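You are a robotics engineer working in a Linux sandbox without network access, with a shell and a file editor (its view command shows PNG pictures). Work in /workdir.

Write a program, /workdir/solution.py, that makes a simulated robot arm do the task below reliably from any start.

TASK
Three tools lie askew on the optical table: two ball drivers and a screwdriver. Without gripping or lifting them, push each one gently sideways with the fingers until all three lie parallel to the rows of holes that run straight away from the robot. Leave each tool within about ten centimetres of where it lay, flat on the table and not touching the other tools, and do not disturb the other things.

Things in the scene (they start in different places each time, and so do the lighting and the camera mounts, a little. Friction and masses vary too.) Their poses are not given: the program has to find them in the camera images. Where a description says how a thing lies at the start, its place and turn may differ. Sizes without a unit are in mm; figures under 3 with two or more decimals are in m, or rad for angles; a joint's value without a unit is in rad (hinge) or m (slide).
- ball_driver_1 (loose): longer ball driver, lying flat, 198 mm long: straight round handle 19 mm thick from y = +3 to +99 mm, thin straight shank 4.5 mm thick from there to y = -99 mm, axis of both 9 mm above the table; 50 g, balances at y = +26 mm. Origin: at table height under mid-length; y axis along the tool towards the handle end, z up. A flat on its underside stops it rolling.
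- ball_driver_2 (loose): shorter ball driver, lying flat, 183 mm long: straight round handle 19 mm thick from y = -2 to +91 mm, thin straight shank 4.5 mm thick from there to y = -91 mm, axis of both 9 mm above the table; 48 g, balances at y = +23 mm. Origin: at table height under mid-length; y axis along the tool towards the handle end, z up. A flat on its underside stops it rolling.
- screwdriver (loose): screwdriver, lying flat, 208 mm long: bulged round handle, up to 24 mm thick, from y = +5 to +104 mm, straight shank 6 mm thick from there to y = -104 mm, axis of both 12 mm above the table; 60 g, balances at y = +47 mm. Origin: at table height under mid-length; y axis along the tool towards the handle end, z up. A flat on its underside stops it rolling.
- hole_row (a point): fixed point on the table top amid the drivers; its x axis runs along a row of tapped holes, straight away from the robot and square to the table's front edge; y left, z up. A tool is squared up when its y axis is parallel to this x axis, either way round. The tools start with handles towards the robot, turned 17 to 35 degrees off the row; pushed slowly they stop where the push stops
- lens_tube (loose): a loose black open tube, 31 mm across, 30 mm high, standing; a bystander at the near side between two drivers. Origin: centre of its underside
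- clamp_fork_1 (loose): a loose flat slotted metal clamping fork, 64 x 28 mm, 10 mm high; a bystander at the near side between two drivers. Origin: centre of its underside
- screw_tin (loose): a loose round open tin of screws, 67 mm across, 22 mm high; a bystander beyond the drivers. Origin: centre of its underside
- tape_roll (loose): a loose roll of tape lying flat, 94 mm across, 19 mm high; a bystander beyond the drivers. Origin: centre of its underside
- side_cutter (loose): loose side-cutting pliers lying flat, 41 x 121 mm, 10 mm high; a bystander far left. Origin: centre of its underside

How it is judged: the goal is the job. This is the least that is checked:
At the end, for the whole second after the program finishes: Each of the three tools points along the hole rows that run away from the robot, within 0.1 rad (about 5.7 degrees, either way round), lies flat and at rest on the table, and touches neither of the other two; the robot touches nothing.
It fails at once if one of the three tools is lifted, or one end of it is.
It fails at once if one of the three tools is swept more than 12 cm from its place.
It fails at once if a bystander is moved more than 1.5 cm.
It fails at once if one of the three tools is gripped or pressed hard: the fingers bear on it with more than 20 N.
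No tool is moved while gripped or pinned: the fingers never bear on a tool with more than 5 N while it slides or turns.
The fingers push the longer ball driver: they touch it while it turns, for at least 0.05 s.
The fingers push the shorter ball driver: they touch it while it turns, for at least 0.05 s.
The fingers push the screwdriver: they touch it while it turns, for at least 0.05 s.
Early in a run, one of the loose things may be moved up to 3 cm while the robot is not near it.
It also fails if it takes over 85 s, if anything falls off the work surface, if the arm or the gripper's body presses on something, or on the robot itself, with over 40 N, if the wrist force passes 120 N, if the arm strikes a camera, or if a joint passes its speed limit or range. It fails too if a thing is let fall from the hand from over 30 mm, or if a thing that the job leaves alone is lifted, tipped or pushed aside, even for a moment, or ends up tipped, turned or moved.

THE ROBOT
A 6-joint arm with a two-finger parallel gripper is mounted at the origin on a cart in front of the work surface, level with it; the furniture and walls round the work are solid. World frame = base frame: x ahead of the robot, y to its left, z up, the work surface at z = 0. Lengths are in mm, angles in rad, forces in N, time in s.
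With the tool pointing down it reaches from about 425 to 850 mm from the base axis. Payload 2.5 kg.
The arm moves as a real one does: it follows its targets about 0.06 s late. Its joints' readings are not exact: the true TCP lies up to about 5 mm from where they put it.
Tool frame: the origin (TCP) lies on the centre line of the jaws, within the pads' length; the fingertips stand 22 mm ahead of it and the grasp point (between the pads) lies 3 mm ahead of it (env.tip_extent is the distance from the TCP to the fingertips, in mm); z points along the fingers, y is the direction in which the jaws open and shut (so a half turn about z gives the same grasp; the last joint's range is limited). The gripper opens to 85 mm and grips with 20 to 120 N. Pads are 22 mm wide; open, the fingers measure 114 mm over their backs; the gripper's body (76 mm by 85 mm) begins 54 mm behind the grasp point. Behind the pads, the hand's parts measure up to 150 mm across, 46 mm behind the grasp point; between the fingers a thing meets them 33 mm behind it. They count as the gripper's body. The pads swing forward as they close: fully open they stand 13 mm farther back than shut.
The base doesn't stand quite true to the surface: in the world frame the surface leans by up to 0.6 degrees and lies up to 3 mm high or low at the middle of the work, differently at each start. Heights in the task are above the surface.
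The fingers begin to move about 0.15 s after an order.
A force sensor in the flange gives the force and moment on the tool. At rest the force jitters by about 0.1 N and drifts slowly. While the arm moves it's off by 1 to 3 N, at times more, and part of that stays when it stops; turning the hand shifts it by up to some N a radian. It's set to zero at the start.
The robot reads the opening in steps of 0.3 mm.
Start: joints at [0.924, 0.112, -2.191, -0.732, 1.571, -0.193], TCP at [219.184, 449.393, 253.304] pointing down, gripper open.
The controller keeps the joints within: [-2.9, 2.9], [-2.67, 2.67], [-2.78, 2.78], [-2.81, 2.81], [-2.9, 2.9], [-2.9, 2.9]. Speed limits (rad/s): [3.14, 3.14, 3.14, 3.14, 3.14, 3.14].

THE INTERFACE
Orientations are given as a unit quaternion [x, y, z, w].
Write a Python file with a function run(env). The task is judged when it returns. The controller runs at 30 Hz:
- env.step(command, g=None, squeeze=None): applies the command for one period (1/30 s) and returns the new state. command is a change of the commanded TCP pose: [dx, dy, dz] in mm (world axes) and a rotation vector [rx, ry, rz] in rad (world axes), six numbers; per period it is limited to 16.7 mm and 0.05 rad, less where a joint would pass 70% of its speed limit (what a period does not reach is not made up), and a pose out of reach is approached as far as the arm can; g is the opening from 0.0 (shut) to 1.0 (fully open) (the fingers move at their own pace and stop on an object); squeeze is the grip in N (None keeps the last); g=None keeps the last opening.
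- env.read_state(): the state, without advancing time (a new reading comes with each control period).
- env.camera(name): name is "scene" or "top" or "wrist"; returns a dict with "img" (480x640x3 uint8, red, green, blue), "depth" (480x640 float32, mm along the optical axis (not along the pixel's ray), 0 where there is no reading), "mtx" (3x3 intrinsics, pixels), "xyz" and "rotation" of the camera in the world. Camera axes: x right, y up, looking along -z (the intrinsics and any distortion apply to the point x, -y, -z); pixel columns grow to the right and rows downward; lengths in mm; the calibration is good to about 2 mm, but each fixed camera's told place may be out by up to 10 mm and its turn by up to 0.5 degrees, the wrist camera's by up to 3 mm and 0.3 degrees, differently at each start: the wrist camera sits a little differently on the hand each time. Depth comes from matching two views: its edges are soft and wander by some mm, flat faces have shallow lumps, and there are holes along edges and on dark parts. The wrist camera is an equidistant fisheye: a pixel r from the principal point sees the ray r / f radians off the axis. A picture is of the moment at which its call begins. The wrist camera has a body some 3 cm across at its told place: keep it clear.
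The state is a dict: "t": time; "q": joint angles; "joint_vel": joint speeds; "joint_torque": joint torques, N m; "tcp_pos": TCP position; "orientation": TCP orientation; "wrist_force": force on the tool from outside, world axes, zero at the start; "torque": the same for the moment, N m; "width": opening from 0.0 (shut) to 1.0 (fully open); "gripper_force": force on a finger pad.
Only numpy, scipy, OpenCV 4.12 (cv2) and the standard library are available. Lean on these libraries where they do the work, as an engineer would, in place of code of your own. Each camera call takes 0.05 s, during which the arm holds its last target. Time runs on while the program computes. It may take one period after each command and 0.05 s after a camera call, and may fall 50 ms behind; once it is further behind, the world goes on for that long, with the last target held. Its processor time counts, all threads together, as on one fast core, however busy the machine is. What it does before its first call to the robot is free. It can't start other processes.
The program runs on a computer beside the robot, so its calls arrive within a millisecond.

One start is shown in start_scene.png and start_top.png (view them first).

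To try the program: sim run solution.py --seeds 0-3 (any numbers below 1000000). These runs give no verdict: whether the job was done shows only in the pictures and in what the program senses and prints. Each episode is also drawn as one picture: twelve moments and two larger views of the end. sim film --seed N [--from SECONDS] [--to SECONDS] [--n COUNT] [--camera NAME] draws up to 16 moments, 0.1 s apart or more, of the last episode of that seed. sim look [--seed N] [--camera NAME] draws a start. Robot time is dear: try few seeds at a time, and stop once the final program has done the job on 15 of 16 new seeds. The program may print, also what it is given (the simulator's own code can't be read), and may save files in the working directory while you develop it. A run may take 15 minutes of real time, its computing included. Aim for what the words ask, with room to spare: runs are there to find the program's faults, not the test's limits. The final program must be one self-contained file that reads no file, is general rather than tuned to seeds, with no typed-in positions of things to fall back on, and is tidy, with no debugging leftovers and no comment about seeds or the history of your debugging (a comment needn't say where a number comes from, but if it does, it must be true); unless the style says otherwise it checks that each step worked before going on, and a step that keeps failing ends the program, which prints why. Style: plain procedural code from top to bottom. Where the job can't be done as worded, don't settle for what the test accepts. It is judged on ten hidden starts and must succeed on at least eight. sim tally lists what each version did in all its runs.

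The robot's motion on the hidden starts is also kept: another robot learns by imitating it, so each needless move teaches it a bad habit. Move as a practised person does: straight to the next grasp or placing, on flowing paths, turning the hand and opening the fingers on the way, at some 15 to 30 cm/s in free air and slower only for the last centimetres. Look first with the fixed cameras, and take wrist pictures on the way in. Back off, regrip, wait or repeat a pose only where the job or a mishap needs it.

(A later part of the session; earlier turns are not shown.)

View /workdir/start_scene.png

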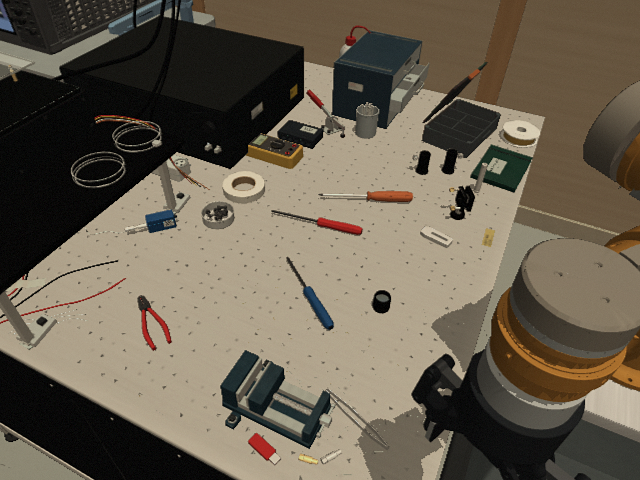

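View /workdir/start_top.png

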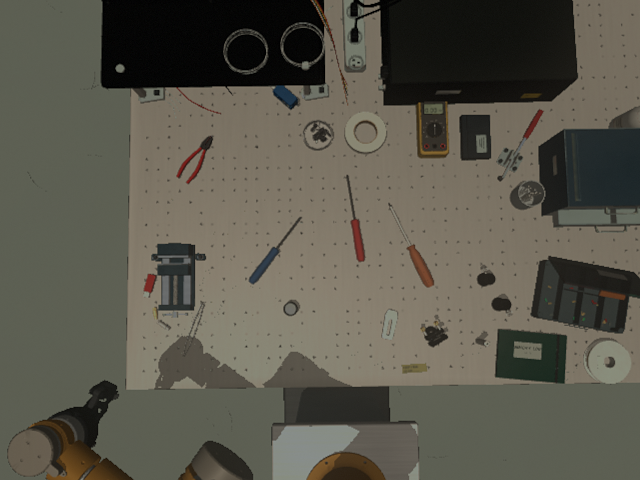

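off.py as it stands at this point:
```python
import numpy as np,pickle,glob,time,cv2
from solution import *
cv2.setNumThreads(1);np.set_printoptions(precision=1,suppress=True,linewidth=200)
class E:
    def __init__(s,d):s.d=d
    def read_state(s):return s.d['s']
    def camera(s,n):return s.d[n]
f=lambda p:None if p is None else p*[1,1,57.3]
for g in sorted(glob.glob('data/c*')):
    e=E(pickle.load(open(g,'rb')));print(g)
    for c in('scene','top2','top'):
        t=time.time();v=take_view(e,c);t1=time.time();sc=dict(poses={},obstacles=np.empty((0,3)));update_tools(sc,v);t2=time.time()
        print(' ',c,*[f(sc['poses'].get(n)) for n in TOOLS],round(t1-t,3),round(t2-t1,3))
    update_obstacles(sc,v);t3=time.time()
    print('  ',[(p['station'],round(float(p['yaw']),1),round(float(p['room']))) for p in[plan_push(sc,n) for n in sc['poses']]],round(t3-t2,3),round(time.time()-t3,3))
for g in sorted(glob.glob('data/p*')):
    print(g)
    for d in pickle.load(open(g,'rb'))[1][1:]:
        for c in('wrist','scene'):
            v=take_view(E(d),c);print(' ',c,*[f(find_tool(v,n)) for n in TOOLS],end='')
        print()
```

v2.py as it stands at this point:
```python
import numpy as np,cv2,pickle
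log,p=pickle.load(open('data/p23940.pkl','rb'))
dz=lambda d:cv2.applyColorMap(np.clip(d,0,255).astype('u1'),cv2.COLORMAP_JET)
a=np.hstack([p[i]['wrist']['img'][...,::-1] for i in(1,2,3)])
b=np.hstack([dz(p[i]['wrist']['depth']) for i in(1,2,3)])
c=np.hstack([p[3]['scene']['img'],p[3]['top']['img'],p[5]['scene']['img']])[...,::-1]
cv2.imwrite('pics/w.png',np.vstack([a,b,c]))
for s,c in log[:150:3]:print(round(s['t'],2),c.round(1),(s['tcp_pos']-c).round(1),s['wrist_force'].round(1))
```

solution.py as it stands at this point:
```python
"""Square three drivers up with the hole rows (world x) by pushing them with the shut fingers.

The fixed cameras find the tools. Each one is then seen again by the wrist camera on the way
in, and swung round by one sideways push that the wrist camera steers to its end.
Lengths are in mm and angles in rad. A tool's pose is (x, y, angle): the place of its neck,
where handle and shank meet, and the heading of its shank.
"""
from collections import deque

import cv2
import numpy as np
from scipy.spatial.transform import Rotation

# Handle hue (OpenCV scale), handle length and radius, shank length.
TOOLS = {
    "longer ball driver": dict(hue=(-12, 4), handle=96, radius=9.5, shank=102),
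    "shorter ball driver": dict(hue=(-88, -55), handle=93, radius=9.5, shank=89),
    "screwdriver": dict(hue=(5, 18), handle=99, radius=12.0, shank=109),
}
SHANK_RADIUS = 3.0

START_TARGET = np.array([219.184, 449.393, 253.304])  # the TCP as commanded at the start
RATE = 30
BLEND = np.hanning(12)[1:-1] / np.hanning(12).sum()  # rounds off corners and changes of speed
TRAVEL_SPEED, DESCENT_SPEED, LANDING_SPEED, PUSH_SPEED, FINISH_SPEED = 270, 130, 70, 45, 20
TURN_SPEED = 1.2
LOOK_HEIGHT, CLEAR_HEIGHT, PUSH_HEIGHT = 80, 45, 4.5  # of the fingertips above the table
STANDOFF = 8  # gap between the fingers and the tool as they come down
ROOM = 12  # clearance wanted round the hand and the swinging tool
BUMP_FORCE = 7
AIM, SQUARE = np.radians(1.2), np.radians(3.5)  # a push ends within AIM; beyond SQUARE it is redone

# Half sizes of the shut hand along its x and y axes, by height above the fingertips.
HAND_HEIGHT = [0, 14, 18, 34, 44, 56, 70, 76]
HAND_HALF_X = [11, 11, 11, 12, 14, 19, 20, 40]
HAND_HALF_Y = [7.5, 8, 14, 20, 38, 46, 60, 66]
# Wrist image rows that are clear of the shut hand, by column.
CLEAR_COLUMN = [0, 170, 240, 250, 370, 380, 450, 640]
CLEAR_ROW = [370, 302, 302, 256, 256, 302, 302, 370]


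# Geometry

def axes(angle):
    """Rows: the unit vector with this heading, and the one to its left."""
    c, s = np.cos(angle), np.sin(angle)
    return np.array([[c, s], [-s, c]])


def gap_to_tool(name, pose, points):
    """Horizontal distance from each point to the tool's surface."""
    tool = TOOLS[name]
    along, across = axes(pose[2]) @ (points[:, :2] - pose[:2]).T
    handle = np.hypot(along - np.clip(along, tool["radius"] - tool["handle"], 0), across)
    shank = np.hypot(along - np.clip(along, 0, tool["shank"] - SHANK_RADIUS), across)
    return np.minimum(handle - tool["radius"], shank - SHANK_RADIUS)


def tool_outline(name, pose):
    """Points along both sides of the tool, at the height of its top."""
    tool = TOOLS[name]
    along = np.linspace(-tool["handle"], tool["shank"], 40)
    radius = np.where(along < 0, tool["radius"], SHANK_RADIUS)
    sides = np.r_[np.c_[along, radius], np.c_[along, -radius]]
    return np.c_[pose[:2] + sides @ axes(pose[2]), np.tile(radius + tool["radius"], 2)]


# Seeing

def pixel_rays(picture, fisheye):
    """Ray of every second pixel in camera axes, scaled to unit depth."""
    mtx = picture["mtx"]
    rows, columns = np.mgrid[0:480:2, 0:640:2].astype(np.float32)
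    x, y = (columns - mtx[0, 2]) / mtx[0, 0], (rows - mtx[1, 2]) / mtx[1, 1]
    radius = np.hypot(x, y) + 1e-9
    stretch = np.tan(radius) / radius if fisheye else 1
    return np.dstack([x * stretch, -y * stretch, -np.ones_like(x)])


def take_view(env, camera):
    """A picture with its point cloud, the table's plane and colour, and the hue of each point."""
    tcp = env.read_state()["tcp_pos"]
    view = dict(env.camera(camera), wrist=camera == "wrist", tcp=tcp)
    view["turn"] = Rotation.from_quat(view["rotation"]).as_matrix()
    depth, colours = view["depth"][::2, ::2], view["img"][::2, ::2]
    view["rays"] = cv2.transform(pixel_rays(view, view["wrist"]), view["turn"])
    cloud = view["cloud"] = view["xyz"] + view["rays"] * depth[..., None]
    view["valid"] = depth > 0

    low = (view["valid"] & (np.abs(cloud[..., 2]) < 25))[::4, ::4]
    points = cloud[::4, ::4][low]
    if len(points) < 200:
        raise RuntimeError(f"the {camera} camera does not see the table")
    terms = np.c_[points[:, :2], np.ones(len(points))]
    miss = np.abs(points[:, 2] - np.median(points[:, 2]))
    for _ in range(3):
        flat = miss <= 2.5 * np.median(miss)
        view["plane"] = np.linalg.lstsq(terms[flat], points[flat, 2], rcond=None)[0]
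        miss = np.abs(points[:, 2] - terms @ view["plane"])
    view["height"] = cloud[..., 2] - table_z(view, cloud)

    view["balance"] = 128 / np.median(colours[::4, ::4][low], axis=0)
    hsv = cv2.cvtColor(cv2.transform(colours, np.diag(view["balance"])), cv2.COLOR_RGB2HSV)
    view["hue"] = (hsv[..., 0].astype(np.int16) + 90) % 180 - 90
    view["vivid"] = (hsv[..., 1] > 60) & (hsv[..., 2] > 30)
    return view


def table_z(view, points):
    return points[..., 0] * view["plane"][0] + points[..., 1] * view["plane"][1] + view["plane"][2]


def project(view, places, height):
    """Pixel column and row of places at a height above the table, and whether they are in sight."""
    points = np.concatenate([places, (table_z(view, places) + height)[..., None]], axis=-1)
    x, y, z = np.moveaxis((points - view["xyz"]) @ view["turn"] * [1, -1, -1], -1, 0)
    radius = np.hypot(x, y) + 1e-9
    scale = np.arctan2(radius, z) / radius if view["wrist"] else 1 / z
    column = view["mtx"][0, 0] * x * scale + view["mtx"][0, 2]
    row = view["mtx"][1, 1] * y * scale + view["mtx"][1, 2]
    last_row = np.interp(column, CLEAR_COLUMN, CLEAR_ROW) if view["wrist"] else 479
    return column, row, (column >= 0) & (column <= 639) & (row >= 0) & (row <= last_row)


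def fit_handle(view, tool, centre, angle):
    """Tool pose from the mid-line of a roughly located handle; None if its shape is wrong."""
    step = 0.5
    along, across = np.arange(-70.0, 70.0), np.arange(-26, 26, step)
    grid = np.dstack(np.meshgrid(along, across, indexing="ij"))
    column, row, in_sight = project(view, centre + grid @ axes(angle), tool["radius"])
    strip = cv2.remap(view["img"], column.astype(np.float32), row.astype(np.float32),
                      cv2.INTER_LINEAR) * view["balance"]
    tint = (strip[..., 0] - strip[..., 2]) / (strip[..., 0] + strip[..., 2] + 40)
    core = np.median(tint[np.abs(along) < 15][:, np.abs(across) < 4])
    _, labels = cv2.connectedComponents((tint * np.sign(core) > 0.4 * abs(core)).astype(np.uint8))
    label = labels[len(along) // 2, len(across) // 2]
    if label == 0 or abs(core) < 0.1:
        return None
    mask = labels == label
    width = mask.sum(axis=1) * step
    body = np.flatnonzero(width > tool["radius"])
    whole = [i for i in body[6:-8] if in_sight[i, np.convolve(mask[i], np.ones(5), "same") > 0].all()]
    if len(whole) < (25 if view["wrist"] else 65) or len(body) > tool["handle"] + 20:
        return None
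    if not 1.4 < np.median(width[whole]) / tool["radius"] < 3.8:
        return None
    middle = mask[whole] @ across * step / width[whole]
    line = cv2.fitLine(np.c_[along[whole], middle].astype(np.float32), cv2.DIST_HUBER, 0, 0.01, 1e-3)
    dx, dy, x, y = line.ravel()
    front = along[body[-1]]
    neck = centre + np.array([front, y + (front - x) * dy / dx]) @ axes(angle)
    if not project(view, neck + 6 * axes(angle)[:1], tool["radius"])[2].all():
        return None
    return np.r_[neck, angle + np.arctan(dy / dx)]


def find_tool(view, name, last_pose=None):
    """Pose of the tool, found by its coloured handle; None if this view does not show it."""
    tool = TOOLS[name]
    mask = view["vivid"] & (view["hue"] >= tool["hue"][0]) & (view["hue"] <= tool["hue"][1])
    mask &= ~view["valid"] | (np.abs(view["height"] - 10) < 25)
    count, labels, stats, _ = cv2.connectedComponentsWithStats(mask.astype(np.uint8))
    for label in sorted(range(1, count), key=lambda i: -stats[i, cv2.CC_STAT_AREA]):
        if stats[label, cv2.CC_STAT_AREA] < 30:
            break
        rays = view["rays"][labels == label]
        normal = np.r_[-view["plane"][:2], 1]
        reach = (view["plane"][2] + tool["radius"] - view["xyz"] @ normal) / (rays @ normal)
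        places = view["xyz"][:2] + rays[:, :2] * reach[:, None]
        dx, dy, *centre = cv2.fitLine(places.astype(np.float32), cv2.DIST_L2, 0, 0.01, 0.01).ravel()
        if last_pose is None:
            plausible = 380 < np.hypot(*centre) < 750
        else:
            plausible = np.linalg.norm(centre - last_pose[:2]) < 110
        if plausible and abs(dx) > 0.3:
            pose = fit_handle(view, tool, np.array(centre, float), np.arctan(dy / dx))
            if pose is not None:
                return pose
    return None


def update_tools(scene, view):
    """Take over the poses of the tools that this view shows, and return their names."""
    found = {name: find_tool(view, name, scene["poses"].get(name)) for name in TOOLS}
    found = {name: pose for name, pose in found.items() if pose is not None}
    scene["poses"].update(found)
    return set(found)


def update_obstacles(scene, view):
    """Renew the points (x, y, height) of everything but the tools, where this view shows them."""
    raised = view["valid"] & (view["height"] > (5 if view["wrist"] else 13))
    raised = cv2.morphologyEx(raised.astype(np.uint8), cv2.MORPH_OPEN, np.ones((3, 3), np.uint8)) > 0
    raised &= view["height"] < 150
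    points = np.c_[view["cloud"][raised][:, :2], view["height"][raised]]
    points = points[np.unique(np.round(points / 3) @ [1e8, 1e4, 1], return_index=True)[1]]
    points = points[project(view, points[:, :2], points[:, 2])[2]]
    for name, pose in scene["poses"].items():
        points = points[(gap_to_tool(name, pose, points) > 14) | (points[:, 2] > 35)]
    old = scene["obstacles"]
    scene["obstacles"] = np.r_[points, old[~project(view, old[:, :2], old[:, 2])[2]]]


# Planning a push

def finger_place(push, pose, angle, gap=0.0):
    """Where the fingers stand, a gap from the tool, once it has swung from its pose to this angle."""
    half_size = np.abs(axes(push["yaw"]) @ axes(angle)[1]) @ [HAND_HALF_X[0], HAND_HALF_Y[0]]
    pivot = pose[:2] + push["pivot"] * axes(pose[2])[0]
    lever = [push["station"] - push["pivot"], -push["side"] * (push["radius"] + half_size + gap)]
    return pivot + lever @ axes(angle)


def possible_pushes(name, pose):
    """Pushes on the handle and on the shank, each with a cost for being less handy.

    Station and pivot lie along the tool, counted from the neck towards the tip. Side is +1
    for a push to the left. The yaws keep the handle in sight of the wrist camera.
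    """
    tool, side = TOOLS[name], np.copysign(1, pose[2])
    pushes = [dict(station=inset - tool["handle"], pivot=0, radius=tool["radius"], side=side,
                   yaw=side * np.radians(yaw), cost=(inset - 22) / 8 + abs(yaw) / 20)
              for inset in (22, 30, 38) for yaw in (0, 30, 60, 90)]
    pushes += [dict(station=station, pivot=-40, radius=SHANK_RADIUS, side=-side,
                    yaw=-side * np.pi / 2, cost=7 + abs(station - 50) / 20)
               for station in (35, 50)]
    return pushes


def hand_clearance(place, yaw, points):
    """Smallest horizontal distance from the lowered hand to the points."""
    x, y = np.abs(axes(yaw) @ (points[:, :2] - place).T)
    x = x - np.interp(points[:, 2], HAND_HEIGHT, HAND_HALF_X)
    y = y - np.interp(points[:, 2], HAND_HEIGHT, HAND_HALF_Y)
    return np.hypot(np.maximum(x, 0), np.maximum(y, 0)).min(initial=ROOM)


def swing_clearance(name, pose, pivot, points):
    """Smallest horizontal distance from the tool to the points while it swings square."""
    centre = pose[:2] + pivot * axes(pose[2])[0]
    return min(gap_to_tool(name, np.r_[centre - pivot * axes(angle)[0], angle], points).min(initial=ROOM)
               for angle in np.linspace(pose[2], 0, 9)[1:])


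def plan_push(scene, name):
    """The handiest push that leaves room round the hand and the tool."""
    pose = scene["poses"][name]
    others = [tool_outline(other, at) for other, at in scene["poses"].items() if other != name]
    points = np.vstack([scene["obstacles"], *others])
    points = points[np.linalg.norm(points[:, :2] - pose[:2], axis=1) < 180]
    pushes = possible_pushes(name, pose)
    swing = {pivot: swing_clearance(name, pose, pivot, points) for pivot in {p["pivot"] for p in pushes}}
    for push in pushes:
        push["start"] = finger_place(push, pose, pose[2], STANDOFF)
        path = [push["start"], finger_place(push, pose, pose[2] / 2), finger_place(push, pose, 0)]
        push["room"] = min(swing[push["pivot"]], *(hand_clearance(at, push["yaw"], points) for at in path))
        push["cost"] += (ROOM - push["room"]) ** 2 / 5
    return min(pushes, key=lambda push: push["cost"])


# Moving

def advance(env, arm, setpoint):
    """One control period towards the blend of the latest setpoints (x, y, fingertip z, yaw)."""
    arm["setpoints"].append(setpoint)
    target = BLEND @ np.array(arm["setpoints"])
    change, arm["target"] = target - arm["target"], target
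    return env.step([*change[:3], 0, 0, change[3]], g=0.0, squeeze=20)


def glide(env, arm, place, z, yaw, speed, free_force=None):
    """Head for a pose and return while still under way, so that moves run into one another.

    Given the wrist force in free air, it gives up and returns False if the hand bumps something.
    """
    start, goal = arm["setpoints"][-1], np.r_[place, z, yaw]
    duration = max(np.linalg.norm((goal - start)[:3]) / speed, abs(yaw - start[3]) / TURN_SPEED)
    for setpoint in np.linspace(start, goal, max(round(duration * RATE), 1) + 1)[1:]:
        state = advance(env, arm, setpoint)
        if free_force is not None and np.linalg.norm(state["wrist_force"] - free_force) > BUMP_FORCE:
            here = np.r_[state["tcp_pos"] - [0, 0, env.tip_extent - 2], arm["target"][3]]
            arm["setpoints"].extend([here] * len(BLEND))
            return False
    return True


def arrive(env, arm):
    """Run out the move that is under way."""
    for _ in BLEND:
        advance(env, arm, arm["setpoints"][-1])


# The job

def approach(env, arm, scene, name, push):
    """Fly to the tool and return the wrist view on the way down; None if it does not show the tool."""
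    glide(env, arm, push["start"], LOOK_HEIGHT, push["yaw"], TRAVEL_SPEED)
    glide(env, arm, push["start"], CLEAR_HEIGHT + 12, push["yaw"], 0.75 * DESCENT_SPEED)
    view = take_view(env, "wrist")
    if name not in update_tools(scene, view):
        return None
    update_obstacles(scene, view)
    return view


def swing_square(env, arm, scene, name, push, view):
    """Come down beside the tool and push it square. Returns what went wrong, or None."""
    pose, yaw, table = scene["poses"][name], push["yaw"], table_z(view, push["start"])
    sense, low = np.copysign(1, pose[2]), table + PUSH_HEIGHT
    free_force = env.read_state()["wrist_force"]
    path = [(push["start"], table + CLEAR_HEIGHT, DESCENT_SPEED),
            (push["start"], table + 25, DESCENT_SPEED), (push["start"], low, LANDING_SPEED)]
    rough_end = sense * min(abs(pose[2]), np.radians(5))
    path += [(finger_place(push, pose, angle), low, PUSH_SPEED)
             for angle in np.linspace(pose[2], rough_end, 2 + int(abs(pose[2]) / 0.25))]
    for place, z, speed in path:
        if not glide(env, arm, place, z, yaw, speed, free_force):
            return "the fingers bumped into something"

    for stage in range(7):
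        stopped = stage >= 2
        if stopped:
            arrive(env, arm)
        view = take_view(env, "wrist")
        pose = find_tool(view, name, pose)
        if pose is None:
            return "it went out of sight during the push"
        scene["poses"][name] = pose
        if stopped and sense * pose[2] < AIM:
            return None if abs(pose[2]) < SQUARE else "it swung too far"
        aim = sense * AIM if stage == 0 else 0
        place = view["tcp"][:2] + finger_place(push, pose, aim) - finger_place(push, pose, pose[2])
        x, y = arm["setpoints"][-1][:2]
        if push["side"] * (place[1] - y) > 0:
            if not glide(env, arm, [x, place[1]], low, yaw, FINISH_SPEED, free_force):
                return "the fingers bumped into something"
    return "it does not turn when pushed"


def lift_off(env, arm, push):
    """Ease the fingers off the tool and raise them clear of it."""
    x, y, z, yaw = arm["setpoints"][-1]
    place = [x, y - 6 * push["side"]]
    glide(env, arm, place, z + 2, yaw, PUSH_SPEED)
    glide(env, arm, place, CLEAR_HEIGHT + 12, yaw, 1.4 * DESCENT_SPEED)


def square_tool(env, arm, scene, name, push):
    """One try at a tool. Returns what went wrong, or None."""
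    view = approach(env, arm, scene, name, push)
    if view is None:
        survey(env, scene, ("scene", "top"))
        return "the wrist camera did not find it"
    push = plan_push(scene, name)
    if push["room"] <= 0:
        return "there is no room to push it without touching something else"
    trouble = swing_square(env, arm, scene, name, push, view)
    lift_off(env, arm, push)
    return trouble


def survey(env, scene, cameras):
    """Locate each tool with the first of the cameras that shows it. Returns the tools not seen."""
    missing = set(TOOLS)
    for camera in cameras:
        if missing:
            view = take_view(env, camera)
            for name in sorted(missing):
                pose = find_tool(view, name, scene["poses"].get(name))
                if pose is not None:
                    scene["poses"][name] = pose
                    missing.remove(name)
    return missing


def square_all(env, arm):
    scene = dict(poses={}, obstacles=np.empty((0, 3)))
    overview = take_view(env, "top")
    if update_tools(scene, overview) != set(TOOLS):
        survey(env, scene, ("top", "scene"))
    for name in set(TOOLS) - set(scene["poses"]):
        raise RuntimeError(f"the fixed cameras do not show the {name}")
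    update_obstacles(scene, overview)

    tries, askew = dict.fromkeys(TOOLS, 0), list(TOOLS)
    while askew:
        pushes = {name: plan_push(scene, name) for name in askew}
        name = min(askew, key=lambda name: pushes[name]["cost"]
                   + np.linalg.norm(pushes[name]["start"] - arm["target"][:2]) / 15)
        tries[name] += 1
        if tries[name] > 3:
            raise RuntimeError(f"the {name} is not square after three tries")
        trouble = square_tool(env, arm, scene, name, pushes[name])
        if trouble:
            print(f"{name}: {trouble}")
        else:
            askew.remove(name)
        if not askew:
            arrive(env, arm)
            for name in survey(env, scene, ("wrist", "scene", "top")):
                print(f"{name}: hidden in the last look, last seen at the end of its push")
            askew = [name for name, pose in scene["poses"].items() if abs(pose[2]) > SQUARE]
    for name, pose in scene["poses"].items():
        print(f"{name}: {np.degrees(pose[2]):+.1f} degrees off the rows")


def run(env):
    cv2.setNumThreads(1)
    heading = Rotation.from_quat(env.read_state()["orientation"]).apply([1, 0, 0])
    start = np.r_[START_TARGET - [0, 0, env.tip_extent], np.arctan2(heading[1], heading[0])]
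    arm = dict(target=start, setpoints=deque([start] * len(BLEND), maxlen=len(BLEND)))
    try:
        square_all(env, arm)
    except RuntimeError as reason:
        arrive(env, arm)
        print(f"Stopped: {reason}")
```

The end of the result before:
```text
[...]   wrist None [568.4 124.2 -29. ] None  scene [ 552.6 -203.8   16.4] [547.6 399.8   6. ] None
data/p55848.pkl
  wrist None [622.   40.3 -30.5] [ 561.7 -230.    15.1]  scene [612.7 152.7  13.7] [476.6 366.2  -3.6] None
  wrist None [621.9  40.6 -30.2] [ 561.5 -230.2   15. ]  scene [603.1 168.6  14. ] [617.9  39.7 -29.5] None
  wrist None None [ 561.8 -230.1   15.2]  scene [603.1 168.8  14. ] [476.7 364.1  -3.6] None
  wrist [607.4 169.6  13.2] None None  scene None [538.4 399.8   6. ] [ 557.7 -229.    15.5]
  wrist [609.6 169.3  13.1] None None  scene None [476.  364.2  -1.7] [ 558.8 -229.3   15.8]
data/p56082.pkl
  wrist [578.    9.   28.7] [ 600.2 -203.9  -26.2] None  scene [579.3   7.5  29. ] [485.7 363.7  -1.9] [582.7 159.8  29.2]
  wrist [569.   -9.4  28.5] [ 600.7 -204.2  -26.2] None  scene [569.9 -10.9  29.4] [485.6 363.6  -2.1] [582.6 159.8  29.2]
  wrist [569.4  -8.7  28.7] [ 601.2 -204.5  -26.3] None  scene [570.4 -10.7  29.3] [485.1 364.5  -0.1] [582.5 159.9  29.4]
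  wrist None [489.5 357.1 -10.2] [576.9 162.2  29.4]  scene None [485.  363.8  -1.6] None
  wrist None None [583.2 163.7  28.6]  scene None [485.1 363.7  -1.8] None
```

```bash
cd /workdir; cat > h.py <<'E'
exec(open('off.py').read().split("for g in")[0])
for g in sorted(glob.glob('data/c*')):
    e=E(pickle.load(open(g,'rb')))
    for c in('scene','top'):
        v=take_view(e,c);P=v['cloud'];hsv=cv2.cvtColor(cv2.transform(v['img'][::2,::2],np.diag(v['balance'])),cv2.COLOR_RGB2HSV).astype(int);hsv[...,0]=v['hue']
        box=(P[...,0]>400)&(P[...,0]<620)&v['vivid'];w=box&(abs(P[...,1])<260)
        print(c,*[np.percentile(hsv[m],[10,90],axis=0).T.ravel() for m in(w&(v['hue']<-50),box&(P[...,1]>320)&(P[...,1]<420)&(v['hue']<-50),w&(abs(v['hue'])<5),w&(v['hue']>=5))])
E
python3 h.py
```

```text
scene [-73.  -71.2  69.2 193.   44.   86. ] [-77. -74. 104. 149.  38.  46.] [ -1.    1.  121.2 205.6  37.  124.6] [  8.   10.  105.  178.8  36.  124.8]
top [-74.  -69.   74.4 187.3  36.7  84. ] [-74.  -71.   94.1 146.   35.   46. ] [  0.    1.  110.6 217.2  66.  125. ] [  9.   20.  101.5 205.5  35.5 125. ]
scene [-73. -72. 161. 198.  57.  90.] [-79. -75.  89. 128.  38.  48.] [ -0.4   1.  187.6 203.4  51.  139. ] [  9.   10.  151.4 181.8  66.  144. ]
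top [-78.3 -73.   73.  189.   42.   92. ] [-81. -78.  90. 132.  40.  54.] [  0.    1.3 113.7 208.1  60.4 128. ] [ 10.  22. 107. 203.  35. 126.]
scene [-74.  -72.  165.  191.5  36.5  86. ] [-80. -76.  83. 119.  40.  48.] [  0.    1.  142.4 205.   46.  125.6] [  9.   10.  154.9 181.   51.3 125.7]
top [-76. -73.  74. 202.  43.  82.] [-79.  -76.   85.  121.   39.3  47. ] [  0.   1.  81. 210.  69. 113.] [ 10.   81.  109.6 197.   36.  108. ]
scene [-73.  -71.  103.8 155.   44.4  89.3] [-79. -76.  75. 101.  43.  51.] [  0.    1.  117.4 172.   46.  125. ] [  8.   10.  104.9 155.   47.  125. ]
top [-76.  -72.   73.  193.3  41.   80. ] [-77. -74.  86. 151.  38.  51.] [  0.    1.  122.  215.3  59.7 116. ] [ 10.   81.  114.  206.3  35.  110. ]
scene [-73.  -71.  102.6 149.   54.4  91. ] [-77. -73.  75. 103.  41.  50.] [  0.    1.4  86.  175.   57.  126. ] [  8.   10.  118.6 152.   60.6 125.8]
top [-75. -71.  70. 123.  40.  87.] [-78. -74.  64.  81.  41.  47.] [  0.    1.   92.  161.   74.2 126. ] [  8.   18.   93.  215.5  37.5 120. ]
scene [-73. -71. 114. 143.  67.  93.] [-80.  -75.   62.   77.   47.6  56. ] [  0.   1. 115. 171.  62. 128.] [  8.   10.  101.7 146.   72.  128. ]
top [-77. -73.  91. 193.  41.  88.] [-80.  -77.   82.  115.6  41.7  52. ] [  0.   1. 100. 205.  75. 120.] [  9.   19.9 124.7 191.   48.  118. ]
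scene [-73. -70.  88. 149.  54.  91.] [-76. -73.  90. 128.  41.  50.] [  0.    1.  126.2 171.2  59.6 127.2] [  7.8  10.  118.8 155.   47.8 123.2]
top [-74.  -71.   88.  192.   39.6  87. ] [-76.  -72.   91.8 140.   37.   45. ] [ -1.    1.  141.  214.   72.8 125. ] [  9.   39.6 111.  194.   39.  125. ]
scene [-74.  -72.  115.5 196.5  37.   86.5] [-80. -76.  83. 119.  40.  49.] [ -1.    1.  117.6 201.8  50.  124. ] [  8.   10.  141.5 181.   57.1 124. ]
top [-79.  -73.   98.6 196.   40.   87.4] [-81.  -77.   89.8 125.   40.   50. ] [  0.    1.  125.8 207.6  67.  121. ] [ 10.   80.  110.3 192.9  38.  117. ]
```

```bash
cd /workdir; python3 - <<'E'
s=open('solution.py').read()
s=s.replace('''    if not 1.4 < np.median(width[whole]) / tool["radius"] < 3.8:
        return None
''','''    if np.median(width[whole]) < 1.4 * tool["radius"] or width.max() > 4 * tool["radius"]:
        return None
    pale_beside = np.median(strip[whole][:, [0, -1]].min(axis=2), axis=0).min() > 40
    if not (view["wrist"] or pale_beside and np.percentile(strip[mask].max(axis=1), 90) > 55):
        return None
''')
s=s.replace('''    front = along[body[-1]]
''','''    if np.std(middle - along[whole] * dy / dx) > 1.2:
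        return None
    front = along[body[-1]]
''')
open('solution.py','w').write(s)
E
python3 off.py
cat > tail.py <<'E'

import time as _t, pickle as _p
np.set_printoptions(precision=1,suppress=True,linewidth=200)
_run,_find,_swing,_adv,_tv=run,find_tool,swing_square,advance,take_view
_G=dict(log=[],pics=[],cur=None,tr=[])
def take_view(env,c):
    t=env.read_state()['t'];v=_tv(env,c);v['t']=t;v['c']=c;_G['pics'].append({k:v[k] for k in('img','depth','mtx','xyz','rotation','tcp','t','c')});return v
def find_tool(v,n,l=None):
    p=_find(v,n,l)
    if _G['cur']:_G['tr'].append(None if p is None else p*[1,1,57.3])
    return p
def swing_square(env,arm,sc,n,push,v):
    _G['cur']=n;_G['tr']=[sc['poses'][n]*[1,1,57.3]];k=len(_G['log']);f=env.read_state()['wrist_force']
    r=_swing(env,arm,sc,n,push,v);_G['cur']=None
    print(n[:7],'t%.1f st%d yaw%.1f room%.0f F%.1f'%(v['t'],push['station'],push['yaw'],push['room'],max(np.linalg.norm(s['wrist_force']-f) for s,_ in _G['log'][k:])),*_G['tr']);return r
def advance(env,arm,sp):
    s=_adv(env,arm,sp);_G['log'].append((s,arm['target']));return s
def run(env):
    _run(env)
    k=int(abs(_G['pics'][0]['xyz'][0]*1000))%100000;print('id',k,'maxdt %.3f'%np.diff([s['t'] for s,_ in _G['log']]).max())
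    _p.dump(_G,open(f'/workdir/data/r{k}.pkl','wb'))
E
cat solution.py tail.py > dbg.py; sim run dbg.py --seeds 2-4
```

```text
data/c23940.pkl
  scene [ 552.4 -203.9   16.3] [552.9 141.  -27.8] [551.4  -1.7  21.9] 0.012 0.012
  top2 [ 542.2 -205.9   15.8] [543.6 139.6 -28.6] [544.2  -3.5  21.2] 0.007 0.01
  top [ 542.3 -206.    15.7] [543.5 139.6 -28.7] [544.3  -3.5  21.2] 0.006 0.011
   [(-74, 0.0, 12), (-71, -0.0, 12), (-77, 0.0, 12)] 0.006 0.008
data/c32366.pkl
  scene [468.2 165.4  27.8] [594.  -48.4 -43.9] [ 491.1 -154.6   22.9] 0.008 0.014
  top2 [478.6 159.6  28. ] [600.1 -50.5 -43.8] [ 501.7 -161.3   22.2] 0.007 0.01
  top [479.1 159.8  27.9] [600.4 -50.9 -43.9] [ 501.2 -161.6   22.1] 0.006 0.01
   [(-74, 0.0, 12), (-71, -0.0, 12), (-77, 0.0, 12)] 0.003 0.007
data/c36026.pkl
  scene [535.7  19.6  37.1] [ 531.6 -161.8  -31.7] [506.6 212.4  38.6] 0.006 0.014
  top2 [530.9   8.7  37.2] [ 523.  -168.   -31.5] [503.9 201.6  38.2] 0.005 0.009
  top [530.9   8.6  37.1] [ 522.9 -168.1  -31.6] [503.9 201.6  38.2] 0.005 0.009
   [(-74, 0.0, 12), (-71, -0.0, 12), (-77, 0.0, 12)] 0.003 0.008
data/c39051.pkl
  scene [ 560.2 -143.6   28.6] [530.8  59.8 -18.8] [577.4 156.5  17.2] 0.007 0.012
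  top2 [ 573.8 -151.    28.5] [539.4  54.8 -18.4] [587.  151.2  18. ] 0.005 0.011
  top [ 573.8 -151.1   28.4] [539.4  54.8 -18.4] [587.1 151.3  18. ] 0.005 0.01
   [(-74, 0.0, 12), (50, 1.6, 12), (-77, 0.0, 10)] 0.003 0.007
data/c39461.pkl
  scene [ 612.5 -156.6   37.8] [557.4 129.3 -29.5] [539.1 -23.   35.8] 0.007 0.011
  top2 [ 603.4 -168.2   37.7] [546.6 121.1 -29.6] [532.1 -33.6  34.8] 0.005 0.01
  top [ 603.5 -168.3   37.6] [547.2 120.8 -29.5] [532.1 -33.6  34.9] 0.005 0.009
   [(-74, 0.0, 12), (-71, -0.0, 12), (-77, 0.0, 12)] 0.003 0.008
data/c50404.pkl
  scene [ 527.3 -134.4   15.3] [551.3  17.8 -24.5] [585.1 146.4  21.6] 0.007 0.011
  top2 [ 539.7 -131.    15.1] [560.9  22.9 -24.7] [596.7 150.2  21.7] 0.005 0.01
  top [ 539.7 -131.    15.1] [560.5  23.  -24.7] [596.7 150.2  21.8] 0.004 0.01
   [(-74, 0.0, 12), (-63, -0.0, 10), (-77, 0.0, 12)] 0.002 0.008
data/c55848.pkl
  scene [612.5 152.7  14. ] [618.4  39.5 -29.4] [ 558.2 -230.4   15.7] 0.006 0.013
  top2 [606.9 154.7  12.9] [608.9  44.1 -30. ] [ 549.6 -226.7   14.6] 0.004 0.008
  top [607.  154.6  12.8] [608.9  44.2 -30. ] [ 549.2 -227.1   14.4] 0.004 0.008
   [(-58, 1.0, 12), (-71, -0.0, 12), (-77, 0.0, 12)] 0.002 0.007
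data/c56082.pkl
  scene [579.3   7.6  29. ] [ 607.9 -205.2  -26.1] [582.6 159.8  29.3] 0.005 0.015
  top2 [565.5  18.6  29.2] [ 590.  -191.   -25.6] [570.5 171.4  29. ] 0.007 0.012
  top [565.5  18.6  29.2] [ 590.  -191.   -25.6] [570.5 171.4  28.9] 0.006 0.012
   [(-74, 0.0, 12), (-71, -0.0, 12), (-77, 0.0, 12)] 0.003 0.007
data/p23940.pkl
  wrist [ 550.5 -210.2   15.5] None [554.2  -4.1  20.6]  scene None [572.4 126.8 -27.9] [551.6  -2.1  21.5]
  wrist [ 550.  -210.3   15.6] None [554.1  -3.9  20.6]  scene None [572.6 126.8 -27.9] [551.9  -1.7  21.7]
  wrist [ 549.6 -210.6   15.6] None [553.9  -3.4  20.7]  scene None [572.6 126.8 -27.9] [551.4  -1.7  21.7]
  wrist None [569.1 125.8 -28.6] None  scene [ 551.8 -203.8   16.6] None None
  wrist None [568.4 124.2 -29. ] None  scene [ 552.6 -203.8   16.4] None None
data/p55848.pkl
  wrist None [622.   40.3 -30.5] [ 561.7 -230.    15.1]  scene [612.7 152.7  13.7] [617.8  39.9 -29.5] None
  wrist None [621.9  40.6 -30.2] [ 561.5 -230.2   15. ]  scene [603.1 168.6  14. ] [617.9  39.7 -29.5] None
  wrist None None [ 561.8 -230.1   15.2]  scene [603.1 168.8  14. ] [617.8  39.9 -29.4] None
  wrist [607.4 169.6  13.2] None None  scene None None [ 557.7 -229.    15.5]
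  wrist [609.6 169.3  13.1] None None  scene None None [ 558.8 -229.3   15.8]
data/p56082.pkl
  wrist [578.    9.   28.7] [ 600.2 -203.9  -26.2] None  scene [579.3   7.5  29. ] [ 607.7 -205.1  -25.9] [582.7 159.8  29.2]
  wrist [569.   -9.4  28.5] [ 600.7 -204.2  -26.2] None  scene [569.9 -10.9  29.4] [ 607.7 -204.9  -25.8] [582.6 159.8  29.2]
  wrist [569.4  -8.7  28.7] [ 601.2 -204.5  -26.3] None  scene [570.4 -10.7  29.3] [ 608.1 -205.3  -26. ] [582.5 159.9  29.4]
  wrist None None [576.9 162.2  29.4]  scene None None None
  wrist None None [583.2 163.7  28.6]  scene None None None
seed 2: ran (18.22 s)
  peaks (forces smoothed over 0.04 s; joint_speed as a share of its limit): {'wrist_N': 2.57, 'joint_speed': 0.31}
  printed:
    longer  t1.9 st-74 yaw0.0 room12 F3.7 [473.7 157.6  27. ] [474.1 147.6   0.8] [473.5 146.4  -1.8] [472.3 143.1 -10.2]
    longer ball driver: it swung too far
    longer  t4.8 st-74 yaw-0.0 room12 F3.6 [471.4 143.7 -10. ] [471.6 142.9 -10.2] [471.6 144.7  -3.9] [472.2 147.8   3. ]
    screwdr t8.4 st-77 yaw0.0 room12 F3.9 [ 496.8 -166.2   21.2] [ 496.8 -186.2   -7.6] [ 496.2 -189.7  -12.5] [ 491.5 -200.2  -27.4]
    screwdriver: it swung too far
    screwdr t11.2 st-77 yaw-0.0 room12 F3.3 [ 492.5 -200.4  -27.1] [ 491.8 -169.8   16.1] [ 490.7 -166.1   21. ] [ 486.9 -158.3   31.9]
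    screwdriver: it swung too far
    screwdr t14.0 st-77 yaw0.0 room12 F4.6 [ 488.1 -158.6   31.8] [ 486.3 -200.6  -26.5] [ 484.8 -203.3  -30.4] [ 480.3 -209.   -39.5]
    screwdriver: it swung too far
    Stopped: the screwdriver is not square after three tries
    id 32366 maxdt 0.133
seed 3: ran (13.08 s)
  peaks (forces smoothed over 0.04 s; joint_speed as a share of its limit): {'wrist_N': 2.56, 'joint_speed': 0.28}
  printed:
    screwdr t1.9 st-77 yaw0.0 room12 F4.1 [508.9 212.9  37.5] [503.9 160.9 -35.9] [502.6 158.9 -38.8] [499.  155.1 -45.4]
    screwdriver: it swung too far
    screwdr t5.2 st-77 yaw-0.0 room9 F4.4 [498.8 155.9 -45.5] [501.2 209.7  32.1] [500.4 211.7  34.8] [497.3 215.4  40.9]
    screwdriver: it swung too far
    screwdr t8.6 st-77 yaw0.0 room12 F3.8 [497.9 215.5  41. ] [493.3 159.5 -38.3] [492.2 157.8 -40.8] [489.  155.1 -46.1]
    screwdriver: it swung too far
    Stopped: the screwdriver is not square after three tries
    id 36026 maxdt 0.133
seed 4: stopped at 23.02 s: the program stopped with an error, or used up its computing time (23.02 s)
  peaks (forces smoothed over 0.04 s; joint_speed as a share of its limit): {'wrist_N': 2.35, 'joint_speed': 0.45}
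  printed:
    Traceback (most recent call last):
      File "/workdir/dbg.py", line 442, in run
        _p.dump(_G,open(f'/workdir/data/r{k}.pkl','wb'))
        ~~~~~~~^^^^^^^^^^^^^^^^^^^^^^^^^^^^^^^^^^^^^^^^^
    OSError: [Errno 27] File too large
    shorter t2.2 st-71 yaw-0.0 room12 F4.4 [620.   42.5 -30.1] [619.4  53.4  -1.3] [618.7  54.3   1.1] [617.7  56.3   9.5]
    shorter ball driver: it swung too far
    longer  t5.0 st-74 yaw0.0 room12 F3.7 [618.2 153.7  13.1] [617.8 152.    7.3] [618.6 150.9   4.5] [617.7 147.7  -3.6]
    longer ball driver: it swung too far
    longer  t7.4 st-74 yaw-0.0 room12 F3.9 [616.6 148.   -3.7] [616.6 147.8  -3.7] [617.  147.7  -3.8] [617.  148.6  -1.1]
    shorter t9.9 st-71 yaw0.0 room12 F4.6 [617.9  56.3   9.8] [618.3  56.2   8.3] [617.8  55.    5.2] [617.   52.1  -3.7]
    shorter ball driver: it swung too far
    shorter t12.2 st-71 yaw-0.0 room12 F2.2 [617.   52.2  -3.9] [616.3  52.1  -3.9] [616.6  52.2  -3.7] [616.8  53.   -1. ]
    screwdr t15.5 st-69 yaw0.5 room12 F4.3 [ 563.7 -230.4   14.3] [ 563.5 -233.4    5.3] [ 562.9 -236.2    1.4] [ 561.7 -245.6  -11.6]
    screwdriver: it swung too far
    screwdr t18.4 st-77 yaw-0.0 room12 F2.7 [ 562.2 -245.5  -11.6] [ 562.6 -242.8   -6.8] [ 562.7 -239.8   -2.7] [ 561.8 -230.4   10.5]
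    screwdriver: it swung too far
    screwdr t20.9 st-69 yaw0.5 room12 F3.7 [ 561.9 -230.6   10.3] [ 561.2 -230.5   10.1] [ 561.4 -230.5    8.9] [ 560.8 -242.9  -10.4]
    screwdriver: it swung too far
    Stopped: the screwdriver is not square after three tries
    id 55848 maxdt 0.133
seed 2 drawn, picture: /workdir/pics/film_14_2.png
seed 3 drawn, picture: /workdir/pics/film_14_3.png
seed 4 drawn, picture: /workdir/pics/film_14_4.png
3 run
```

```bash
cd /workdir; cat > h.py <<'E'
src=open('solution.py').read().replace("    return np.r_[neck, angle","    print(tool['handle'],(width[body[-1]::-1][:104:4]/2))\n    return np.r_[neck, angle")
exec(open('off.py').read().split("for g in")[0]);exec(src)
for g in sorted(glob.glob('data/p*')):
    for d in pickle.load(open(g,'rb'))[1][1:2]:
        v=take_view(E(d),'wrist');[find_tool(v,n) for n in TOOLS]
G=pickle.load(open('data/r32366.pkl','rb'));print()
for p in G['pics'][1::4]:
    v=take_view(E({'wrist':p,'s':{'tcp_pos':p['tcp']}}),'wrist');[find_tool(v,n) for n in TOOLS]
I=[G['pics'][i]['img'][...,::-1] for i in(1,2,4,9,10,12)]
cv2.imwrite('pics/w.png',np.vstack([np.hstack(I[:3]),np.hstack(I[3:])]))
for s,c in G['log'][45:125:2]:print(round(s['t'],2),c,s['tcp_pos']-[0,0,22],s['wrist_force'])
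E
python3 h.py
```

View /workdir/pics/w.png

```text
96 [5.2 9.5 9.5 9.2 9.  8.5 8.8 8.8 9.  9.  9.2 9.2 9.8 9.8 9.8 9.8 9.8 9.8 9.8 9.8 9.2 9.5 9.2 8.  6.  0. ]
99 [ 8.5 11.2  8.5  8.8 10.  11.2 12.  12.  12.5 12.5 12.8 13.  13.2 13.5 13.5 13.8 13.5 13.5 13.5 13.2 13.2 13.2 13.2 13.  11.2  9.2]
93 [ 7.5 11.2 11.8 11.2 10.8 10.2 10.5 10.5 11.  11.  11.2 11.2 11.5 11.5 11.8 11.8 11.8 11.8 11.5 11.5 11.5 11.2 10.2  9.   4.5  0. ]
99 [10.5 10.   8.   9.2 10.5 11.8 11.8 12.2 12.5 13.  13.  13.5 13.5 13.5 13.5 13.5 13.5 13.5 13.5 13.2 13.2 13.2 13.2 12.  10.   7.2]
96 [ 5.5  9.   9.8  9.5  8.8  8.5  8.8  8.8  8.8  9.2  9.2  9.2  9.5  9.5  9.8  9.8 10.   9.8  9.8  9.8  9.5  9.5  9.5  8.   3.8  0. ]
93 [5.2 8.5 9.2 9.2 8.8 8.2 8.2 8.2 8.5 8.8 8.8 9.  9.2 9.2 9.2 9.5 9.5 9.2 9.2 9.2 9.2 8.8 8.8 7.5 2.5 0. ]

96 [6.  8.8 9.2 8.8 8.5 8.2 8.2 8.5 8.8 8.8 8.8 8.8 9.2 9.2 9.2 9.8 9.2 9.2 9.2 9.2 9.2 7.2 2.5 0.  0.  0. ]
96 [6.8 8.8 9.2 8.8 8.2 8.2 8.2 8.2 8.8 8.8 8.8 8.8 9.2 9.2 9.2 9.2 9.2 9.2 9.2 9.2 9.  8.8 8.5 6.8 3.5 0. ]
93 [ 6.5 12.  12.2 12.2 11.5 11.2 11.5 11.2 11.5 11.8 12.  12.  12.2 12.5 11.5  9.5  7.2  5.5  3.5  1.8  0.   0.   0.   0.   0.   0. ]
99 [ 8.8  9.8  7.   8.2  9.5 10.5 11.  11.  11.5 11.5 11.8 12.  12.2 12.2 12.2 12.2 12.5 12.2 12.2 12.2 12.2 12.   8.2  1.8  0.   0. ]
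99 [ 7.5 10.2  7.2  8.2  9.5 10.8 11.  11.2 11.5 11.8 11.8 12.2 12.5 12.5 12.5 12.5 12.2 12.2 12.2 12.2 12.2 12.2 12.2 11.5  8.5  1.8]
93 [ 8.5 12.2 13.  12.2 12.  11.5 11.8 11.8 12.  12.2 12.5 11.8  9.8  7.5  5.8  4.   1.8  0.   0.   0.   0.   0.   0.   0.   0. ]
99 [ 9.  10.   7.2  8.2  9.5 11.  11.  11.5 11.5 12.  12.  12.2 12.5 12.5 12.5 12.5 12.5 12.5 12.5 12.5 12.2 12.2 12.2  3.8  0.   0. ]
1.58 [399.2 146.6 100.5   0.2] [390.3 158.9 104.6] [-1.5  0.1 -0.1]
1.65 [407.9 132.1  94.2   0.1] [399.  144.3  98.4] [-1.3 -0.5  0.1]
1.72 [416.2 118.1  87.9   0.1] [407.8 129.8  92. ] [-0.8 -1.2 -1. ]
1.78 [422.8 107.1  81.5   0. ] [416.1 116.   85.8] [-0.7 -1.  -0.7]
1.85 [426.3 101.1  75.    0. ] [422.7 105.4  79.5] [-0.3 -1.9 -0.3]
1.97 [427.3  99.3  68.5   0. ] [425.5  98.4  68.9] [-1.1 -1.8 -2.5]
2.03 [426.9  99.1  61.9   0. ] [427.4  99.3  67.6] [-0.   0.8  2.3]
2.1 [425.3  98.8  55.    0. ] [427.   98.6  61.2] [-1.1 -1.4 -0.2]
2.17 [423.2  98.4  47.8   0. ] [425.8  98.6  54.3] [-1.  -1.6  0.8]
2.23 [421.6  98.1  40.2   0. ] [423.6  98.6  46.8] [-1.8  0.3  0. ]
2.3 [421.1  98.   32.7   0. ] [421.9  98.3  38.9] [-0.6 -1.1  0.5]
2.37 [421.   98.   26.1   0. ] [420.4  98.3  30.9] [-1.7 -0.5 -0.2]
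2.43 [421.   98.   20.7   0. ] [420.3  98.2  24.2] [-1.8 -1.  -0.4]
2.5 [421.  98.  16.   0.] [420.4  98.2  18.8] [-1.4 -1.  -0.4]
2.57 [421.   98.1  11.7   0. ] [420.6  98.2  14.4] [-1.1 -1.2  0.6]
2.63 [420.6  98.8   8.2   0. ] [420.7  98.2  10.2] [-0.7 -1.6  0.2]
2.7 [419.8 100.5   6.3   0. ] [420.4  98.5   7. ] [-1.2 -1.9  0.6]
2.77 [418.4 102.9   5.8   0. ] [419.5 100.2   5.4] [-1.1 -0.8 -0.4]
2.83 [416.9 105.6   5.8   0. ] [419.  102.9   5.5] [-1.5 -0.8 -0.5]
2.9 [415.3 108.1   5.8   0. ] [417.6 105.8   6. ] [-1.5 -0.7 -0.6]
2.97 [413.6 110.5   5.8   0. ] [415.7 108.5   6.2] [-1.1 -1.4  0.2]
3.03 [411.9 112.8   5.8   0. ] [413.9 110.9   6.2] [-0.9 -1.6  0.2]
3.1 [410.2 115.2   5.8   0. ] [412.  113.3   6.1] [-0.9 -1.1 -0.3]
3.17 [408.6 117.7   5.8   0. ] [410.2 115.7   6. ] [-0.6 -0.9  0.2]
3.23 [407.2 120.3   5.8   0. ] [408.5 118.2   5.9] [-1.  -2.1  0.2]
3.3 [406.  123.    5.8   0. ] [407.1 120.8   5.8] [-0.7 -1.6  0.4]
3.37 [404.8 125.7   5.8   0. ] [405.9 123.5   5.8] [-0.7 -1.1  0.2]
3.53 [403.6 128.5   5.8   0. ] [404.1 127.4   5.8] [-0.5 -1.7  0.1]
3.6 [402.6 130.9   5.8   0. ] [403.8 128.6   5.9] [-0.6 -1.8  0.8]
3.67 [401.9 132.5   5.8   0. ] [402.6 131.1   5.8] [-1.1 -1.6  0.4]
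3.73 [401.6 133.2   5.8   0. ] [401.8 132.7   5.8] [-1.5 -1.2  0.1]
3.8 [401.5 133.3   5.8   0. ] [401.5 133.4   5.8] [-1.2 -0.9  0.6]
3.92 [401.5 133.3   5.8   0. ] [401.5 133.4   5.8] [-1.6 -1.1  0.4]
3.98 [401.5 132.9   5.9   0. ] [401.5 133.4   5.8] [-1.3 -1.   0.6]
4.05 [401.5 131.7   6.4   0. ] [401.3 133.3   5.7] [-0.7 -1.1  0.5]
4.12 [401.5 129.8   8.5   0. ] [400.7 131.9   5.6] [-1.4 -1.1 -0.2]
4.18 [401.5 128.1  14.1   0. ] [400.8 129.8   8.2] [-2.1 -0.7  0.1]
4.25 [401.5 127.4  23.6   0. ] [400.4 128.   13.7] [-0.8 -1.1 -1.6]
4.32 [401.6 127.4  35.4   0. ] [400.3 127.2  23.5] [-1.  -0.9 -0.8]
4.38 [401.6 129.3  47.    0. ] [400.7 127.3  36. ] [-1.7 -1.1 -0.2]
```

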